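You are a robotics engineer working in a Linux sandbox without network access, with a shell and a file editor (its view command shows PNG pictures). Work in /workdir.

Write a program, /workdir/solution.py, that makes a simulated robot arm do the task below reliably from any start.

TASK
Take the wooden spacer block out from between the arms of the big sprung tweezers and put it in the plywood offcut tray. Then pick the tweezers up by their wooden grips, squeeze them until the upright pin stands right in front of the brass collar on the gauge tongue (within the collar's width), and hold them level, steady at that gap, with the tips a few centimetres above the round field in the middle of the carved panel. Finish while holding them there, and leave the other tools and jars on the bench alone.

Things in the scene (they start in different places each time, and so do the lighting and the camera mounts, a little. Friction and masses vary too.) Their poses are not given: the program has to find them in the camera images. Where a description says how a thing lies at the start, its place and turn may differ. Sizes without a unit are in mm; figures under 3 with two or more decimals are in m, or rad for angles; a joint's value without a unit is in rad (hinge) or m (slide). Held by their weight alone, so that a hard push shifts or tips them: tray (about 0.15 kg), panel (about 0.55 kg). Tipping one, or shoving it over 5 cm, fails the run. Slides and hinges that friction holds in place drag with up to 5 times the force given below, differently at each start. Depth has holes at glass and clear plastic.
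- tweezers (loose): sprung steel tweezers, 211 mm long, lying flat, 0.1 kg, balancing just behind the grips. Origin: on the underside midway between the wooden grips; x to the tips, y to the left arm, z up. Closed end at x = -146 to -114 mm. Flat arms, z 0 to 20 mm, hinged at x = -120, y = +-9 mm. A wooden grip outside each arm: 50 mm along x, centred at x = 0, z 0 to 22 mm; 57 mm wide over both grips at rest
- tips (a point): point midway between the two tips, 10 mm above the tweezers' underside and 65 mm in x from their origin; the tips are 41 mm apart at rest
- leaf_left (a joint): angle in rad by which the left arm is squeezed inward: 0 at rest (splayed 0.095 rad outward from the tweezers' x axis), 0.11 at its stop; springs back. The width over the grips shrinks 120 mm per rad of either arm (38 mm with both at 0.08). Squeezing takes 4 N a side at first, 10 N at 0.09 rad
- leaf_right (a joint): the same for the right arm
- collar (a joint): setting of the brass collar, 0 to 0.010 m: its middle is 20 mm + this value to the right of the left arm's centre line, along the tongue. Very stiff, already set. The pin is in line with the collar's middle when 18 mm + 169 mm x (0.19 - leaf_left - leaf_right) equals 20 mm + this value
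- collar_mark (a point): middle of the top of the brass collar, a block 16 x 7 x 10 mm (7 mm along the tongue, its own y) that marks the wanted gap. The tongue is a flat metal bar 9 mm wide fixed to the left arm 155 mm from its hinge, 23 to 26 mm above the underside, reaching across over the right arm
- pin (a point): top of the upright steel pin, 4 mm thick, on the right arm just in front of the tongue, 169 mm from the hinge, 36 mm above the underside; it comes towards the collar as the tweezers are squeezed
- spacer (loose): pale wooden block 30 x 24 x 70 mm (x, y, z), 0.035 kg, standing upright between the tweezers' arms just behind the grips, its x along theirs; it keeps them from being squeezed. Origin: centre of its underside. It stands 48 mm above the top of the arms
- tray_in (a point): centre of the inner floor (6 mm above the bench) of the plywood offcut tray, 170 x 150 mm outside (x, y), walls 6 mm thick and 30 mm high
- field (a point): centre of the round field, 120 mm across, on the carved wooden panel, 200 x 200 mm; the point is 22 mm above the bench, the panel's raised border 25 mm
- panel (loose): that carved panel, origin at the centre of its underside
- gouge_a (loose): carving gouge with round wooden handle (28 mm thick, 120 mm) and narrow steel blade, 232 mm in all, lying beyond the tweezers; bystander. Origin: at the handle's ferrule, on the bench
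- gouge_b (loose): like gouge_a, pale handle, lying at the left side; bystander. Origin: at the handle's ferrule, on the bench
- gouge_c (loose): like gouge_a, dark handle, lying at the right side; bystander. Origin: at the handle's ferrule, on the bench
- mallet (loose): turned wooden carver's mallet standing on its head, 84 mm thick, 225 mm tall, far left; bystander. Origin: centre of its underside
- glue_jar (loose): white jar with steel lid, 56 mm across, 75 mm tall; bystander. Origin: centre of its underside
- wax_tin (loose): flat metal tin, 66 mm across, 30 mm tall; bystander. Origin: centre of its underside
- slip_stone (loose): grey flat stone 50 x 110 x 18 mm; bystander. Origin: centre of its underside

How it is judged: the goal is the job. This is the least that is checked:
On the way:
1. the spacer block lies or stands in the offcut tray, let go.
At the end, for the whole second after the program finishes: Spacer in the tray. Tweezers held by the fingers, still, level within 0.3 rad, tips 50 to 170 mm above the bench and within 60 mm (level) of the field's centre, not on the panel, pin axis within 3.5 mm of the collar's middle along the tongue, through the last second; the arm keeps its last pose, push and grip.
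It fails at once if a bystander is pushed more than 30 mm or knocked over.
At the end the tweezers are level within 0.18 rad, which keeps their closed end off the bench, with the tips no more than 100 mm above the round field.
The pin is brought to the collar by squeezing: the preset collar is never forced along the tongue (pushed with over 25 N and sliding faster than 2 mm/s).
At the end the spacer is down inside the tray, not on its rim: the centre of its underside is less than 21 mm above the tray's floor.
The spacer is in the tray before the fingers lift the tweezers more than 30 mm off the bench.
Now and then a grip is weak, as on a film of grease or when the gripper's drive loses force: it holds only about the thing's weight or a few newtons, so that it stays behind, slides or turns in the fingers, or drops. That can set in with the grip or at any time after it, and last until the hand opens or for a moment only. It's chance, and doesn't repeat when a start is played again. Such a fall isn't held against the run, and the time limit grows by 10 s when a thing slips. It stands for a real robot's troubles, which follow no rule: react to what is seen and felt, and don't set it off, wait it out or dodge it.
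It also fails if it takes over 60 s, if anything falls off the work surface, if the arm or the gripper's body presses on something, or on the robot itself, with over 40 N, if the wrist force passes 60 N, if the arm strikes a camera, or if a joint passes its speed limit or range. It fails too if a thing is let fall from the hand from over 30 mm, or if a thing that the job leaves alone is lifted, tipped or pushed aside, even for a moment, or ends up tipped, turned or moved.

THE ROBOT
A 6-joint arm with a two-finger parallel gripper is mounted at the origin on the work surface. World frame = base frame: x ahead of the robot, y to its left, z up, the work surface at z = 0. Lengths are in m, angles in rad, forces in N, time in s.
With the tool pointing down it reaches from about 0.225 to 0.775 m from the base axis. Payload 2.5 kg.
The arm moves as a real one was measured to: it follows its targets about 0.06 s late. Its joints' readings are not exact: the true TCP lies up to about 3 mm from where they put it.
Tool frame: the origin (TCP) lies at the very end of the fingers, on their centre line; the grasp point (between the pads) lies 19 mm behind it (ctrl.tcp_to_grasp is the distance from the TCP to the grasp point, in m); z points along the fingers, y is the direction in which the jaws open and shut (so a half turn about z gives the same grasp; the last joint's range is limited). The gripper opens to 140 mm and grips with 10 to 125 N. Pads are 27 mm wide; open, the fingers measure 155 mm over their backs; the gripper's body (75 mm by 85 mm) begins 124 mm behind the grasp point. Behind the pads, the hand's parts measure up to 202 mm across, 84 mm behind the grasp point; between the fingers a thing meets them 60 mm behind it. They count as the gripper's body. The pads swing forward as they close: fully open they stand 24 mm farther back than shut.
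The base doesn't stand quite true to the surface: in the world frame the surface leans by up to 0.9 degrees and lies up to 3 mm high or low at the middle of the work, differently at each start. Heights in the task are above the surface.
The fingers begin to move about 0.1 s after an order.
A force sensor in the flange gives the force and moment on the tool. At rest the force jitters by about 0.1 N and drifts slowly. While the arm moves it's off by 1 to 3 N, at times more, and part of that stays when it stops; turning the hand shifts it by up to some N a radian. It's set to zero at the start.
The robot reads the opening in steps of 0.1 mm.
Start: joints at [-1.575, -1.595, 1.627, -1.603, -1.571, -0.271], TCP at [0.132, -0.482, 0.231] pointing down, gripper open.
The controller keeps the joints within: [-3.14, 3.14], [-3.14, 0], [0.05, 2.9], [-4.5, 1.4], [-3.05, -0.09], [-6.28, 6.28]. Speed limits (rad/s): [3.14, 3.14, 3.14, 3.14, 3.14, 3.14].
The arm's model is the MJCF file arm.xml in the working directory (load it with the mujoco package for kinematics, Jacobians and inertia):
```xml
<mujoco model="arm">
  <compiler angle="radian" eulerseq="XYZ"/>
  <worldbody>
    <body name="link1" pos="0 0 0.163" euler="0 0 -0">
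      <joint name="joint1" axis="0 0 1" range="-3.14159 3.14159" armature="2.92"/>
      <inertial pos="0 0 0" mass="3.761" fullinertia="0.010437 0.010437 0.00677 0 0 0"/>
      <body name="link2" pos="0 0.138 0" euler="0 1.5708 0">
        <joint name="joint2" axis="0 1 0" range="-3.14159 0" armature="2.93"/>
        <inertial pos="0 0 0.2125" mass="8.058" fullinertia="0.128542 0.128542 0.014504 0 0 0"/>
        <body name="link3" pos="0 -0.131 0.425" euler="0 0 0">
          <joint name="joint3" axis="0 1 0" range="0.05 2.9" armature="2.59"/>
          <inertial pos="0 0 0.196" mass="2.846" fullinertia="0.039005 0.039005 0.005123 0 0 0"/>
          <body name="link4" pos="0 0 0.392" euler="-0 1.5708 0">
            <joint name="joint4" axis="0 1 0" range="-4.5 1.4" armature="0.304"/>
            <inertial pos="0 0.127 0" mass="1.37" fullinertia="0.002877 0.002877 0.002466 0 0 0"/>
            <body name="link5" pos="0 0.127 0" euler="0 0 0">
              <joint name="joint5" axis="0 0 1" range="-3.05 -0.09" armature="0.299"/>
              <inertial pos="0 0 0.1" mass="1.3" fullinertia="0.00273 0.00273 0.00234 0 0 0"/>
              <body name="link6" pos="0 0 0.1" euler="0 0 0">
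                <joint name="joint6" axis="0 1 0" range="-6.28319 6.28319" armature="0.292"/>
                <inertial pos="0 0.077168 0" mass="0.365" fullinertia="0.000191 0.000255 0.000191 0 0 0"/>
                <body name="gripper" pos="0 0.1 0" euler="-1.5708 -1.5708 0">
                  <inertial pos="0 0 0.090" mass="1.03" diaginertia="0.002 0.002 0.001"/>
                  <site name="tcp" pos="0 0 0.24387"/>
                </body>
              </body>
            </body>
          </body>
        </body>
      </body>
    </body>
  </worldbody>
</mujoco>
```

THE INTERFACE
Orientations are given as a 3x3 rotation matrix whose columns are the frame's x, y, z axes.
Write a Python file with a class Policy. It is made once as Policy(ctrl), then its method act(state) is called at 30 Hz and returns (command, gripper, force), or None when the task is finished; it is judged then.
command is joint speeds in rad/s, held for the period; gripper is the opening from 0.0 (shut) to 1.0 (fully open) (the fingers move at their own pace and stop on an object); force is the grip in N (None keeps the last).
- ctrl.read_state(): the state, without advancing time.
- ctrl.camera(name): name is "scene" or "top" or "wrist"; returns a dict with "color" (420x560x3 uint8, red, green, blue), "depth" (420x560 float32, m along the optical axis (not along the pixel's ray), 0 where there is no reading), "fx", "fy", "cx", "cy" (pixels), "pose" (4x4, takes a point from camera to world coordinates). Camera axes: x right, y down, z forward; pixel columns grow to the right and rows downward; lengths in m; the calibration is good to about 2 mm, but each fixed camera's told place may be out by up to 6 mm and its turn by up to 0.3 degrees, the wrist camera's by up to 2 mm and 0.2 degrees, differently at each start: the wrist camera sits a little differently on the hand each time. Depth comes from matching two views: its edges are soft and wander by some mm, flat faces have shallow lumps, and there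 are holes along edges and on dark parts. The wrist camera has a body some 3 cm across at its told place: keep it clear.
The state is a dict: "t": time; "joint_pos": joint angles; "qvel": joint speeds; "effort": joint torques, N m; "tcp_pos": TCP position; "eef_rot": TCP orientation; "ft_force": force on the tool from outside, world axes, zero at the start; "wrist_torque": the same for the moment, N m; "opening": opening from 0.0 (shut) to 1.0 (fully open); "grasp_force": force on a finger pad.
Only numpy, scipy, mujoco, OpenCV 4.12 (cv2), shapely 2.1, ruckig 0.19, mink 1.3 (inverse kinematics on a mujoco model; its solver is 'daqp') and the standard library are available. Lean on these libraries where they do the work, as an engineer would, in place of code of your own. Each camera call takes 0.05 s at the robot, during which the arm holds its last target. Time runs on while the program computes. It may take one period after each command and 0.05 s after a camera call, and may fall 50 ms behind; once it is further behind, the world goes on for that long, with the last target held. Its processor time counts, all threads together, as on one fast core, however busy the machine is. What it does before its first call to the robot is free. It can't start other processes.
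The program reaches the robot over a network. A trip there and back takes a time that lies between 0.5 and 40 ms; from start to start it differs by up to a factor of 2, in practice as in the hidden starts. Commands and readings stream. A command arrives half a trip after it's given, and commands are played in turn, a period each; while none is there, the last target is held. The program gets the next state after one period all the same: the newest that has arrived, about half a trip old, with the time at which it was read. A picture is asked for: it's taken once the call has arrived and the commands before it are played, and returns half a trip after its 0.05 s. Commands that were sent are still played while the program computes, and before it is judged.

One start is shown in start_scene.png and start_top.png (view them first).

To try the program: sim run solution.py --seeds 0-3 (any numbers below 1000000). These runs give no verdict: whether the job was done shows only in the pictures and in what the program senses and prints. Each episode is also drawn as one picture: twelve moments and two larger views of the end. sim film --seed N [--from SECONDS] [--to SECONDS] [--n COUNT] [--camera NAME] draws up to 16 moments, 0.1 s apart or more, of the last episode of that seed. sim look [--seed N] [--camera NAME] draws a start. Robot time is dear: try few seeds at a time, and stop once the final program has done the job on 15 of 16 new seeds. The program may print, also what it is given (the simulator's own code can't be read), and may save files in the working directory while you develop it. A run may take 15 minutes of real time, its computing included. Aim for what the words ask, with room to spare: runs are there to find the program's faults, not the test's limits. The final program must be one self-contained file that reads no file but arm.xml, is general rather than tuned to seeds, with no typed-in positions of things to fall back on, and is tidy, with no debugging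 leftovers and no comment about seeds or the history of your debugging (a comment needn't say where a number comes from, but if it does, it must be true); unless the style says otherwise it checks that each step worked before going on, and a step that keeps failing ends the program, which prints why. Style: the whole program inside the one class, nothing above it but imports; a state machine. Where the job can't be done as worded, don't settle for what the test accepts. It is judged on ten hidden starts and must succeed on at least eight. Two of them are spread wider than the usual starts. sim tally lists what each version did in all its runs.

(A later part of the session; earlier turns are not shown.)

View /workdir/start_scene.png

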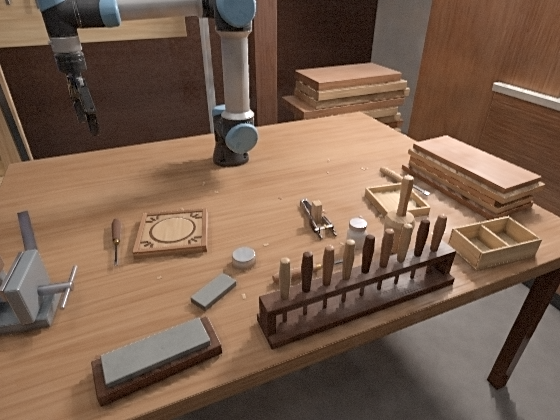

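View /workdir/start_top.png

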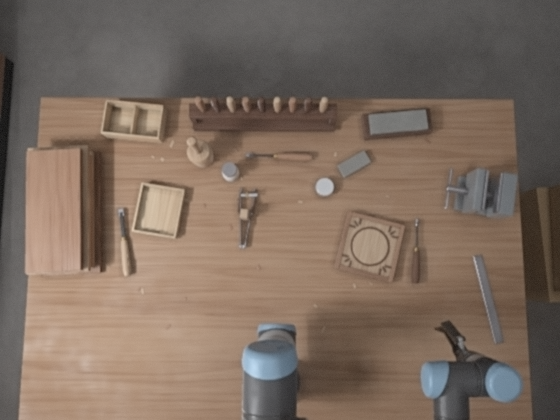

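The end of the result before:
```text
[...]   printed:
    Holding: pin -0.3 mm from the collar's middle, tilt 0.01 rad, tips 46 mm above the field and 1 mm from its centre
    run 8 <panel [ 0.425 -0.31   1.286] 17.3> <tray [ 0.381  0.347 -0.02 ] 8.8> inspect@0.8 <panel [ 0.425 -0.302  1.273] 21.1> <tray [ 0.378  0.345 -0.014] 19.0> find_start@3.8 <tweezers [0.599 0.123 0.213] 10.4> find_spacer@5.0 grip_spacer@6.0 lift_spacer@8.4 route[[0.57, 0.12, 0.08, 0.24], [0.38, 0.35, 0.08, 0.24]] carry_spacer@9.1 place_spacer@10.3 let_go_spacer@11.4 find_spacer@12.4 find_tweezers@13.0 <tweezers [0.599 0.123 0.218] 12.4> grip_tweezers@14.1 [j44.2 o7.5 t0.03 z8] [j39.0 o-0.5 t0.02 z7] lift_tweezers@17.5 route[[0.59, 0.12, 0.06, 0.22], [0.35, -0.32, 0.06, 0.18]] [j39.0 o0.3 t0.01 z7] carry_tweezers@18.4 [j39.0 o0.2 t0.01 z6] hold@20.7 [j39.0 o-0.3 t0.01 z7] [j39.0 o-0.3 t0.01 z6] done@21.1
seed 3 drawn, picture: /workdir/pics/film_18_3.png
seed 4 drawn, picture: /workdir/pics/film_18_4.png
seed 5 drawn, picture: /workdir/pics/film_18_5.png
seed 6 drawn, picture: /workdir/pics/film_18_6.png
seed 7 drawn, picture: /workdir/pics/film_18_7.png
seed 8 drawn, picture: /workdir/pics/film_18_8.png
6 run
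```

```bash
cd /workdir; cat > dev/finals.py <<'E'
import sys
from dev.util import *
from solution import Policy
r=[]
for k in map(int,sys.argv[1:]):
    d=pickle.load(open(f'data/run_{k}.pkl','rb')); c=d['shots'][-1]; g=c.get('gauge')
    if not g: continue
    w=c['hand'][:3]+Policy.axes(c['hand'])@g['collar']; q=np.linalg.inv(c['pose'])@np.r_[w,1]
    u,v=int(q[0]/q[2]*c['fx']+c['cx']),int(q[1]/q[2]*c['fy']+c['cy'])
    im=cv2.resize(c['color'][v-65:v+25,u-45:u+45,::-1],None,fx=4.4,fy=4.4,interpolation=cv2.INTER_CUBIC)
    cv2.putText(im,f"run {k} {g['offset']*1e3:+.1f}",(5,22),0,.7,(0,0,0),2); r.append(im)
while len(r)%5: r.append(r[0]*0)
cv2.imwrite('m.png',np.vstack([np.hstack(r[i:i+5]) for i in range(0,len(r),5)]))
E
python -m dev.finals 0 1 2 3 4 5 6 7 8
```

View /workdir/m.png

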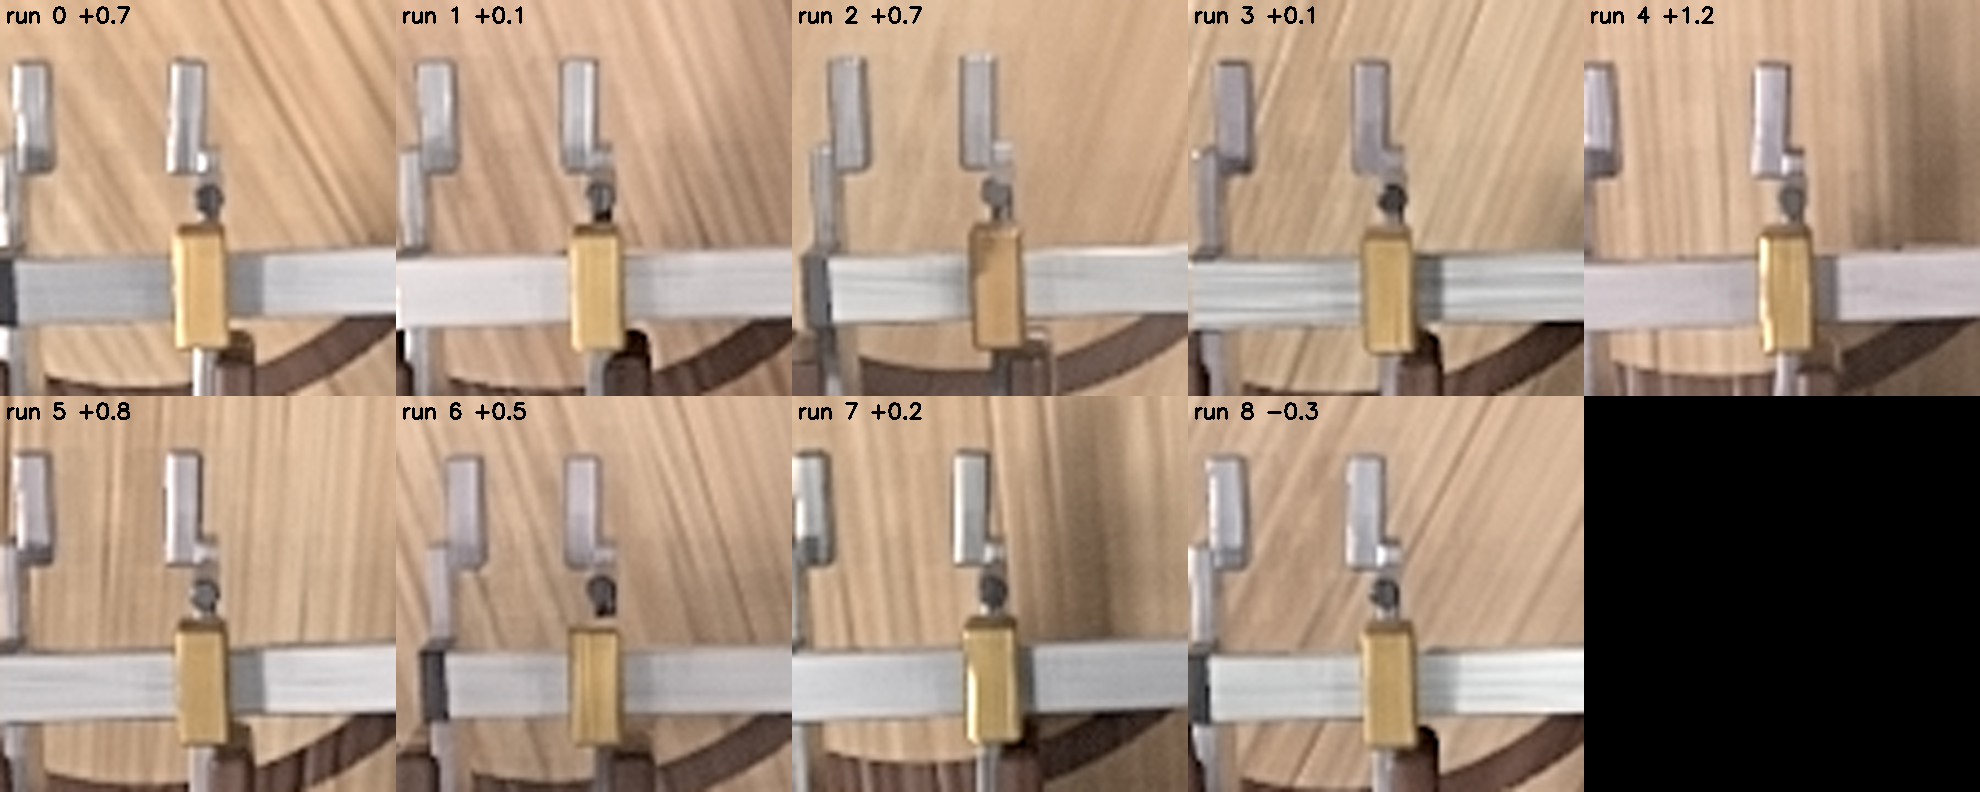

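```bash
cd /workdir; python - <<'E'
from dev.ed import Ed
with Ed() as rep:
    rep('''        standing = spacer["standing"]
''','''        standing, heading = spacer["standing"], spacer["yaw"]
        if standing and np.hypot(*self.to_local(self.tweezers, spacer["centre"])) < 0.05:
            heading = self.tweezers[2]    # it stands square between the arms
''')
    rep('''(*spacer["centre"], spacer["yaw"]), np.array([shift''','''(*spacer["centre"], heading), np.array([shift''')
    rep('''(spacer["yaw"] + turn''','''(heading + turn''')
E
cat > dev/mk.py <<'E'
import sys
# faults: state,delay,duration,jaw_mm[,force]
spec=[f.split(',') for f in sys.argv[2:]]
src=open('solution.py').read()+open('dev/tail.py').read()+f'''
SPEC={spec!r}; DONE={{}}
def FAULT(s,st,r):
    for i,f in enumerate(SPEC):
        if i not in DONE and s.name==f[0] and st['t']-s.t_enter>float(f[1]): DONE[i]=st['t']; s.trace.append(f"FAULT@{{st['t']:.1f}}")
        if i in DONE and st['t']-DONE[i]<float(f[2]): return r[0],float(f[3])/140,r[2]
    return r
'''
open(f'dev/{sys.argv[1]}.py','w').write(src)
E
python dev/mk.py fa carry_spacer,0.5,0.2,28 carry_tweezers,0.8,0.15,58; sim run dev/fa.py --seeds 10-11
python dev/mk.py fb lift_spacer,0.55,0.25,28 hold,0.0,0.3,62; sim run dev/fb.py --seeds 12-13
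```

```text
seed 10: ran (36.5 s, 1.71 s of it while the program computed)
  peaks (forces smoothed over 0.04 s; joint_speed as a share of its limit): {'wrist_N': 32.34, 'joint_speed': 0.67}
  printed:
    10.3 s: the spacer fell on the way
    26.8 s: the grip gave way
    Holding: pin +0.2 mm from the collar's middle, tilt 0.02 rad, tips 45 mm above the field and 1 mm from its centre
    run 9 <panel [ 0.505  0.294 -0.031] 17.5> <tray [ 0.415 -0.299  0.184] 8.4> inspect@0.9 <tray [ 0.412 -0.292  0.192] 18.8> <panel [0.498 0.296 0.   ] 21.1> find_start@3.8 <tweezers [ 0.65   0.047 -0.223] 10.5> find_spacer@4.9 grip_spacer@6.1 lift_spacer@8.5 route[[0.62, 0.05, 0.08, -0.22], [0.41, -0.29, 0.08, -0.22]] carry_spacer@9.2 FAULT@9.7 let_go_spacer@10.3 find_spacer@11.2 grip_spacer@11.8 lift_spacer@15.3 route[[0.51, -0.14, 0.06, 1.11], [0.41, -0.29, 0.05, 1.11]] carry_spacer@16.0 place_spacer@17.0 let_go_spacer@18.2 find_spacer@19.3 find_tweezers@19.8 <tweezers [ 0.651  0.047 -0.228] 12.5> grip_tweezers@21.4 [j44.2 o5.1 t0.02 z6] [j40.7 o0.0 t0.01 z6] lift_tweezers@24.8 route[[0.64, 0.05, 0.06, -0.23], [0.46, 0.06, 0.06, -0.23], [0.43, 0.32, 0.07, -0.26]] [j40.7 o0.6 t0.02 z5] carry_tweezers@25.7 FAULT@26.6 set_down@26.8 let_go_tweezers@27.0 find_tweezers@27.9 <tweezers [ 0.469  0.043 -0.316] 12.5> grip_tweezers@28.5 [j44.2 o5.0 t0.01 z6] [j40.7 o0.6 t0.01 z6] lift_tweezers@31.9 route[[0.46, 0.05, 0.06, -0.32], [0.43, 0.32, 0.07, -0.26]] [j40.7 o0.9 t0.02 z5] carry_tweezers@32.8 [j40.7 o1.1 t0.02 z5] [j40.0 o-0.1 t0.02 z5] hold@34.8 [j40.0 o0.1 t0.02 z5] [j40.0 o0.2 t0.02 z5] done@35.1
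seed 11: stopped at 60.00 s: out of time (60.0 s, 3.66 s of it while the program computed)
  peaks (forces smoothed over 0.04 s; joint_speed as a share of its limit): {'wrist_N': 21.45, 'joint_speed': 0.41}
  printed:
    10.8 s: the spacer fell on the way
    28.3 s: the grip gave way
    33.1 s: the grip on the tweezers gave way
    37.6 s: the grip on the tweezers gave way
    42.2 s: the grip on the tweezers gave way
    46.7 s: the grip on the tweezers gave way
    51.2 s: the grip on the tweezers gave way
    55.8 s: the grip on the tweezers gave way
seed 10 drawn, picture: /workdir/pics/film_20_10.png
seed 11 drawn, picture: /workdir/pics/film_20_11.png
2 run
seed 12: stopped at 10.16 s: the force at the wrist passed 60 N (10.16 s, 1.01 s of it while the program computed)
  peaks (forces smoothed over 0.04 s; joint_speed as a share of its limit): {'wrist_N': 63.39, 'joint_speed': 0.38}
seed 13: stopped at 9.77 s: the force at the wrist passed 60 N (9.77 s, 1.04 s of it while the program computed)
  peaks (forces smoothed over 0.04 s; joint_speed as a share of its limit): {'wrist_N': 60.52, 'joint_speed': 0.36}
seed 12 drawn, picture: /workdir/pics/film_22_12.png
seed 13 drawn, picture: /workdir/pics/film_22_13.png
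2 run
```

```bash
cd /workdir; sim film --seed 12 --from 8.7 --to 10.2 --n 12 --camera wrist; sim film --seed 11 --from 27.6 --to 33.2 --n 16 --camera wrist
```

View /workdir/pics/film_20_11.png

```text
picture: /workdir/pics/part_0_12.png
picture: /workdir/pics/part_1_11.png
```

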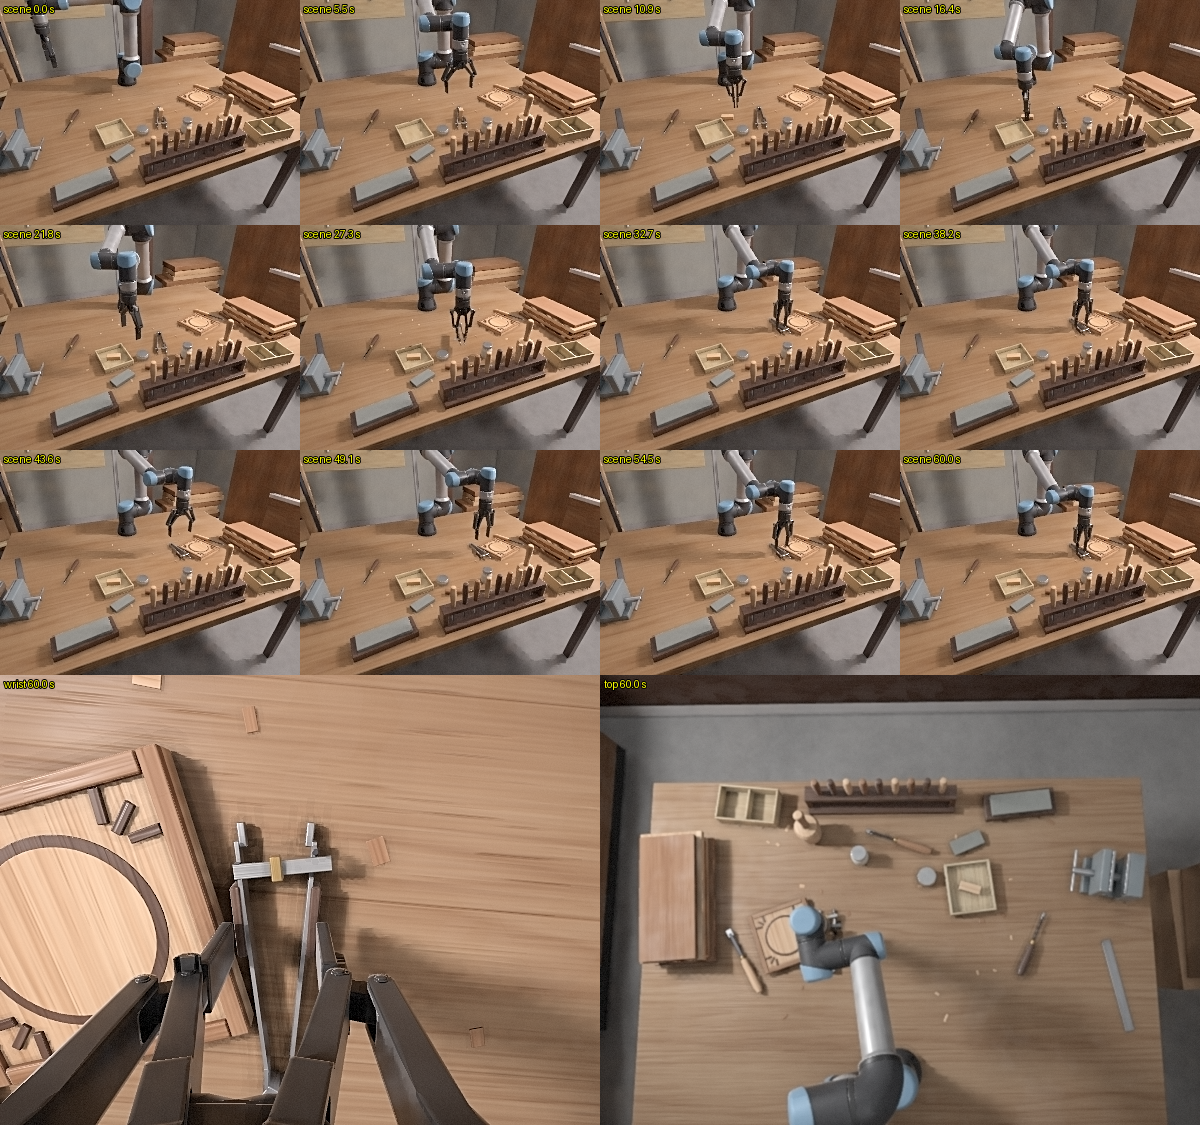

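View /workdir/pics/part_0_12.png

View /workdir/pics/part_1_11.png

```bash
cd /workdir; python dev/plot.py 9 11.7 18.4 3
```

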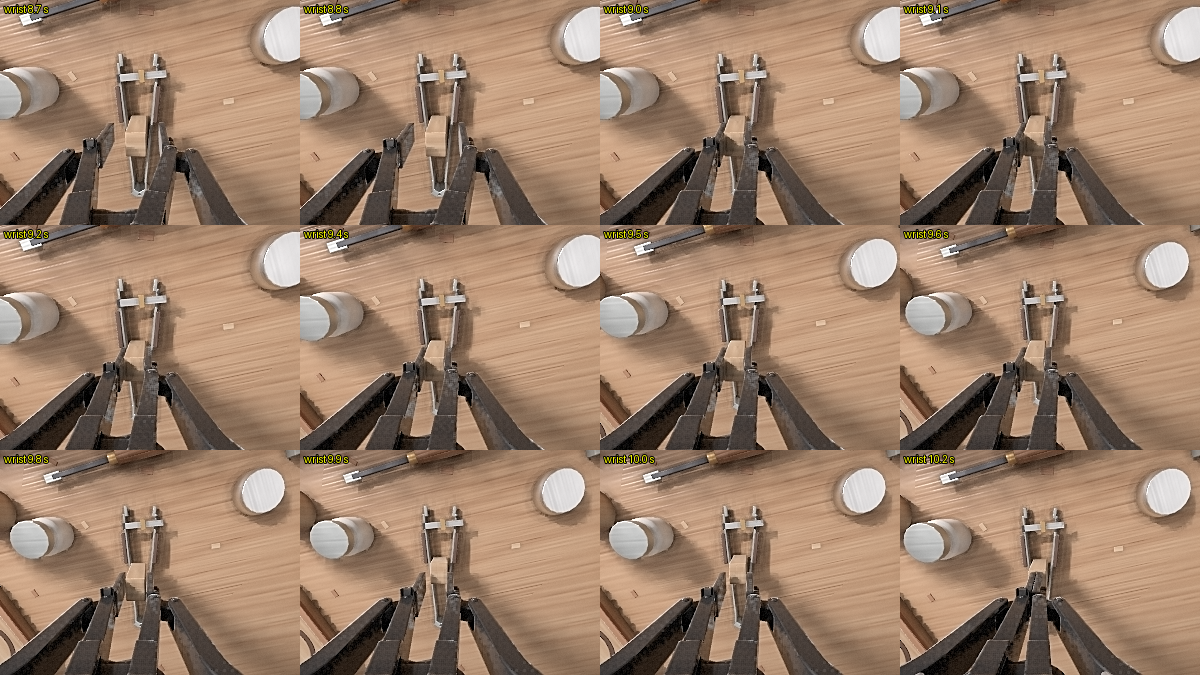

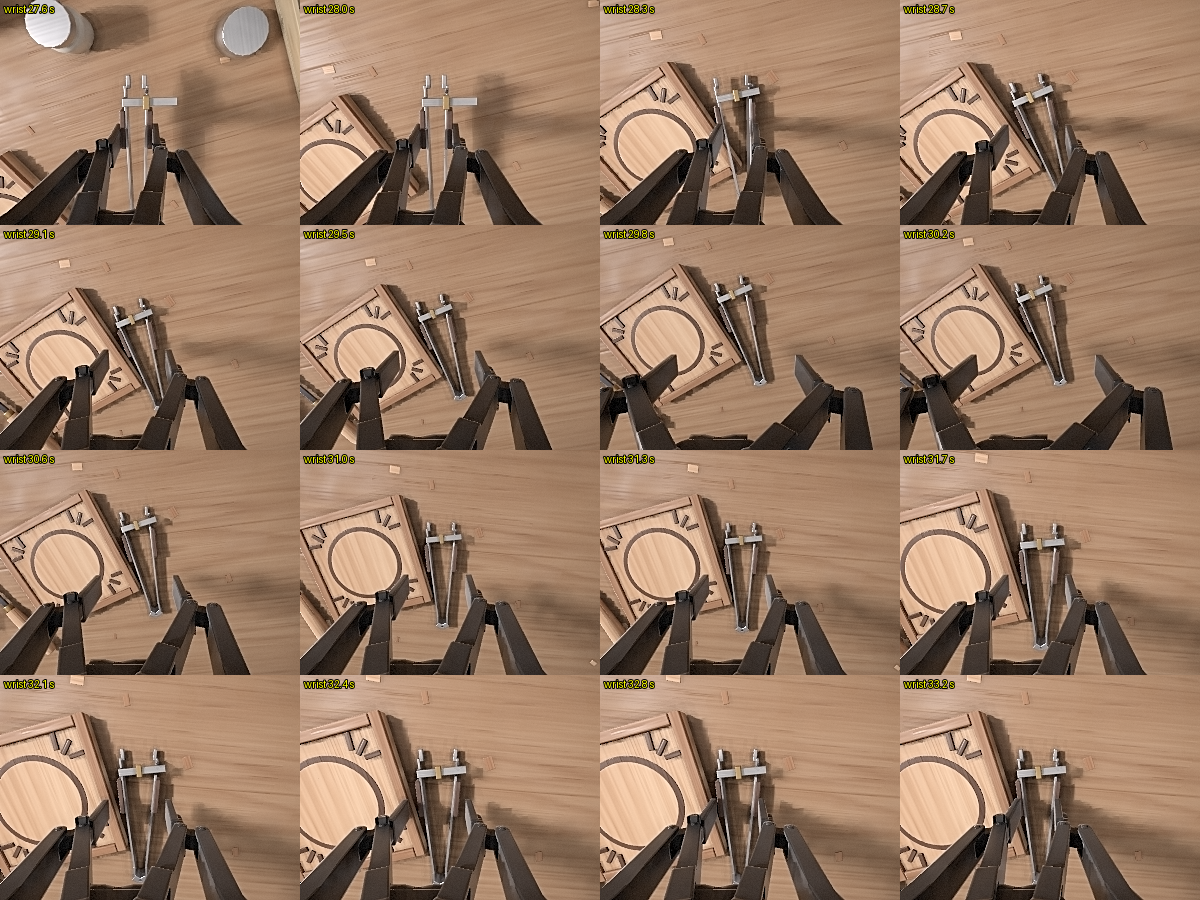

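```text
11.78 find_spacer     z113.9/113.9 xy[ 0.477 -0.167] jaw139.9/140.0 g0.0 F[ 1.3 -2.6  0. ]
11.93 grip_spacer     z113.9/113.9 xy[ 0.477 -0.167] jaw139.9/66.0 g0.0 F[ 1.  -2.7 -0. ]
12.03 grip_spacer     z113.9/113.9 xy[ 0.477 -0.167] jaw134.1/66.0 g0.0 F[ 1.5 -2.7 -0.7]
12.13 grip_spacer     z113.9/113.9 xy[ 0.478 -0.166] jaw109.3/66.0 g0.0 F[ 1.1 -2.7 -1. ]
12.23 grip_spacer     z113.9/113.9 xy[ 0.479 -0.164] jaw84.4/66.0 g0.0 F[ 1.3 -4.2 -0.2]
12.33 grip_spacer     z113.9/113.9 xy[ 0.482 -0.162] jaw66.1/66.0 g0.0 F[ 1.6 -3.5 -0. ]
12.43 grip_spacer     z113.9/113.9 xy[ 0.485 -0.159] jaw66.0/66.0 g0.0 F[ 1.  -3.7  0.9]
12.53 grip_spacer     z113.9/113.9 xy[ 0.487 -0.156] jaw66.0/66.0 g0.0 F[ 1.5 -4.1 -0.6]
12.63 grip_spacer     z113.9/113.9 xy[ 0.49  -0.153] jaw66.0/66.0 g0.0 F[ 2.4 -2.9 -0. ]
12.73 grip_spacer     z113.9/113.9 xy[ 0.493 -0.15 ] jaw66.0/66.0 g0.0 F[ 3.  -3.2  0.6]
12.83 grip_spacer     z113.9/113.9 xy[ 0.496 -0.147] jaw66.0/66.0 g0.0 F[ 2.7 -3.4 -0.1]
12.93 grip_spacer     z113.9/113.9 xy[ 0.499 -0.144] jaw66.0/66.0 g0.0 F[ 4.1 -3.7  0.5]
13.03 grip_spacer     z113.9/113.9 xy[ 0.501 -0.141] jaw66.0/66.0 g0.0 F[ 3.  -2.6 -0.5]
13.13 grip_spacer     z113.9/113.9 xy[ 0.504 -0.139] jaw66.0/66.0 g0.0 F[ 3.5 -2.2 -0.5]
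13.23 grip_spacer     z113.9/113.9 xy[ 0.505 -0.137] jaw66.0/66.0 g0.0 F[ 4.5 -2.5  0.2]
13.33 grip_spacer     z113.9/113.9 xy[ 0.506 -0.137] jaw66.0/66.0 g0.0 F[ 3.8 -2.8 -0.4]
13.43 grip_spacer     z113.9/113.9 xy[ 0.506 -0.137] jaw66.0/66.0 g0.0 F[ 4.  -2.8 -0.4]
13.53 grip_spacer     z113.6/111.9 xy[ 0.506 -0.137] jaw66.0/66.0 g0.0 F[ 4.  -2.4  0.4]
13.63 grip_spacer     z107.8/99.3 xy[ 0.506 -0.137] jaw66.0/66.0 g0.0 F[ 3.9 -3.2  2.3]
13.73 grip_spacer     z91.4/79.7 xy[ 0.506 -0.137] jaw66.0/66.0 g0.0 F[ 4.  -2.7 -0.4]
13.83 grip_spacer     z71.3/59.7 xy[ 0.506 -0.137] jaw66.0/66.0 g0.0 F[ 4.9 -3.2 -0.5]
13.93 grip_spacer     z51.5/41.6 xy[ 0.506 -0.137] jaw66.0/66.0 g0.0 F[ 3.9 -2.8 -0.7]
14.03 grip_spacer     z37.1/34.0 xy[ 0.505 -0.137] jaw66.0/66.0 g0.0 F[ 3.4 -2.9 -2.5]
14.13 grip_spacer     z33.4/33.5 xy[ 0.505 -0.137] jaw66.0/66.0 g0.0 F[ 4.2 -2.8 -0.1]
14.23 grip_spacer     z32.5/30.2 xy[ 0.506 -0.137] jaw66.0/66.0 g0.0 F[ 4.3 -2.8  0.3]
14.33 grip_spacer     z28.1/25.2 xy[ 0.506 -0.137] jaw66.0/66.0 g0.0 F[ 3.8 -2.3  0.7]
14.43 grip_spacer     z23.1/20.2 xy[ 0.506 -0.137] jaw66.0/66.0 g0.0 F[ 3.8 -2.6 -0.3]
14.53 grip_spacer     z18.1/15.2 xy[ 0.506 -0.137] jaw66.0/66.0 g0.0 F[ 3.6 -2.7  0.3]
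14.63 grip_spacer     z13.1/10.2 xy[ 0.506 -0.137] jaw66.0/66.0 g0.0 F[ 4.2 -2.2 -0.6]
14.73 grip_spacer     z8.2/5.9 xy[ 0.506 -0.137] jaw66.0/66.0 g0.0 F[ 4.2 -2.9 -0. ]
14.83 grip_spacer     z5.6/5.6 xy[ 0.505 -0.137] jaw66.0/66.0 g0.0 F[ 4.1 -2.5 -0.3]
14.93 grip_spacer     z5.5/5.6 xy[ 0.506 -0.137] jaw66.0/0.0 g0.0 F[ 3.9 -2.7 -0.3]
15.03 grip_spacer     z5.6/5.6 xy[ 0.506 -0.137] jaw60.0/0.0 g0.0 F[ 4.1 -2.7 -0.3]
15.13 grip_spacer     z5.6/5.6 xy[ 0.506 -0.137] jaw35.4/0.0 g0.0 F[ 4.3 -2.4 -0.2]
15.23 grip_spacer     z5.7/5.6 xy[ 0.506 -0.137] jaw29.3/0.0 g14.5 F[ 4.  -2.8  1.5]
15.39 lift_spacer     z5.8/6.2 xy[ 0.506 -0.137] jaw29.3/0.0 g14.4 F[ 4.5 -2.8 -0.1]
15.49 lift_spacer     z8.5/14.2 xy[ 0.505 -0.137] jaw29.3/0.0 g14.4 F[ 3.8 -2.3 -2. ]
15.59 lift_spacer     z20.0/28.8 xy[ 0.505 -0.137] jaw29.3/0.0 g14.4 F[ 3.8 -2.8 -0.6]
15.69 lift_spacer     z35.1/43.8 xy[ 0.506 -0.137] jaw29.3/0.0 g14.4 F[ 2.4 -3.8  0.6]
15.79 lift_spacer     z49.1/54.1 xy[ 0.506 -0.137] jaw29.3/0.0 g14.4 F[ 4.7 -3.   0.3]
15.89 lift_spacer     z55.5/55.6 xy[ 0.506 -0.137] jaw29.3/0.0 g14.4 F[ 3.8 -3.1 -0. ]
15.99 lift_spacer     z55.8/55.6 xy[ 0.506 -0.137] jaw29.3/0.0 g14.4 F[ 3.7 -3.1 -0.4]
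16.14 carry_spacer    z55.6/55.6 xy[ 0.505 -0.137] jaw29.3/0.0 g14.4 F[ 4.5 -2.1 -0.4]
16.24 carry_spacer    z55.5/55.5 xy[ 0.502 -0.142] jaw29.3/0.0 g14.4 F[ 5.7 -1.2  0.1]
16.34 carry_spacer    z55.5/55.4 xy[ 0.493 -0.157] jaw29.3/0.0 g14.4 F[ 4.7 -1.2 -0.9]
16.44 carry_spacer    z55.3/55.2 xy[ 0.478 -0.182] jaw29.3/0.0 g14.4 F[ 4.6 -1.4  0.8]
16.54 carry_spacer    z55.2/55.0 xy[ 0.46  -0.212] jaw29.3/0.0 g14.4 F[ 4.1 -2.   1. ]
16.64 carry_spacer    z55.1/54.9 xy[ 0.442 -0.242] jaw29.3/0.0 g14.4 F[ 3.5 -3.   1.2]
16.74 carry_spacer    z54.8/54.7 xy[ 0.426 -0.268] jaw29.3/0.0 g14.4 F[ 3.4 -3.5  0.6]
16.84 carry_spacer    z54.7/54.7 xy[ 0.416 -0.285] jaw29.3/0.0 g14.4 F[ 2.7 -3.6 -0.1]
16.94 carry_spacer    z54.6/54.7 xy[ 0.412 -0.292] jaw29.3/0.0 g14.4 F[ 3.6 -3.5 -0.4]
17.04 place_spacer    z54.6/54.7 xy[ 0.411 -0.292] jaw29.3/0.0 g14.4 F[ 4.  -3.  -0.5]
17.19 place_spacer    z54.6/54.1 xy[ 0.412 -0.292] jaw29.3/0.0 g14.4 F[ 4.  -2.7  0.2]
17.29 place_spacer    z51.8/46.6 xy[ 0.412 -0.292] jaw29.3/0.0 g14.4 F[ 3.3 -2.3  1.1]
17.39 place_spacer    z41.7/34.7 xy[ 0.412 -0.292] jaw29.3/0.0 g14.4 F[ 4.2 -3.3  0.6]
17.49 place_spacer    z29.6/22.8 xy[ 0.412 -0.292] jaw29.3/0.0 g14.4 F[ 4.8 -2.8 -0.7]
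17.59 place_spacer    z19.1/16.2 xy[ 0.411 -0.292] jaw29.3/0.0 g14.4 F[ 3.7 -3.3 -1.6]
17.69 place_spacer    z15.7/15.7 xy[ 0.411 -0.292] jaw29.3/0.0 g14.4 F[ 3.6 -2.8 -0.5]
17.79 place_spacer    z15.0/14.1 xy[ 0.412 -0.292] jaw29.3/0.0 g14.4 F[ 4.  -2.7  0.1]
17.89 place_spacer    z13.3/12.3 xy[ 0.412 -0.292] jaw29.3/0.0 g14.4 F[ 4.2 -3.2 -0.5]
17.99 place_spacer    z11.6/10.5 xy[ 0.412 -0.292] jaw29.3/0.0 g16.3 F[-0.1  2.3 20.9]
18.09 place_spacer    z11.4/10.2 xy[ 0.412 -0.292] jaw29.3/0.0 g17.6 F[-4.3  6.9 32. ]
18.19 place_spacer    z11.7/11.8 xy[ 0.412 -0.292] jaw29.3/0.0 g14.8 F[ 3.8 -3.2  1.1]
18.29 let_go_spacer   z12.0/11.9 xy[ 0.412 -0.292] jaw29.3/66.0 g14.7 F[ 3.8 -2.9 -0.1]
18.39 let_go_spacer   z11.9/11.9 xy[ 0.412 -0.292] jaw43.4/66.0 g0.0 F[ 4.2 -2.7  0.1]
```

```bash
cd /workdir; cat > dev/maps.py <<'E'
import sys
from dev.util import *
from solution import Policy
r=[]
for k in map(int,sys.argv[1:]):
    d=pickle.load(open(f'data/run_{k}.pkl','rb')); H=d['relief']
    im=cv2.applyColorMap((np.sqrt(np.clip(H/.25,0,1))*255).astype(np.uint8),cv2.COLORMAP_TURBO)
    cs,_=cv2.findContours(d['by'].astype(np.uint8),0,1); cv2.drawContours(im,cs,-1,(255,255,255),1)
    for s in d['log']:
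        if s['name'] in('carry_spacer','carry_tweezers','set_down'):
            i,j=((s['tcp_pos'][:2]-Policy.MAP_CORNER)/.002).astype(int); cv2.circle(im,(j,i),1,(255,0,255),-1)
    print(k,'mallet',H[380:465,520:650].max().round(3))
    r.append(np.ascontiguousarray(im[::-1,::-1][:430,80:780]))
while len(r)%3: r.append(r[0]*0)
cv2.imwrite('m.png',np.vstack([np.hstack(r[i:i+3]) for i in range(0,len(r),3)]))
E
python -m dev.maps 0 1 2 3 4 5 6 7 8
```

View /workdir/m.png

```text
0 mallet 0.216
1 mallet 0.219
2 mallet 0.21
3 mallet 0.214
4 mallet 0.215
5 mallet 0.217
6 mallet 0.226
7 mallet 0.217
8 mallet 0.221
```

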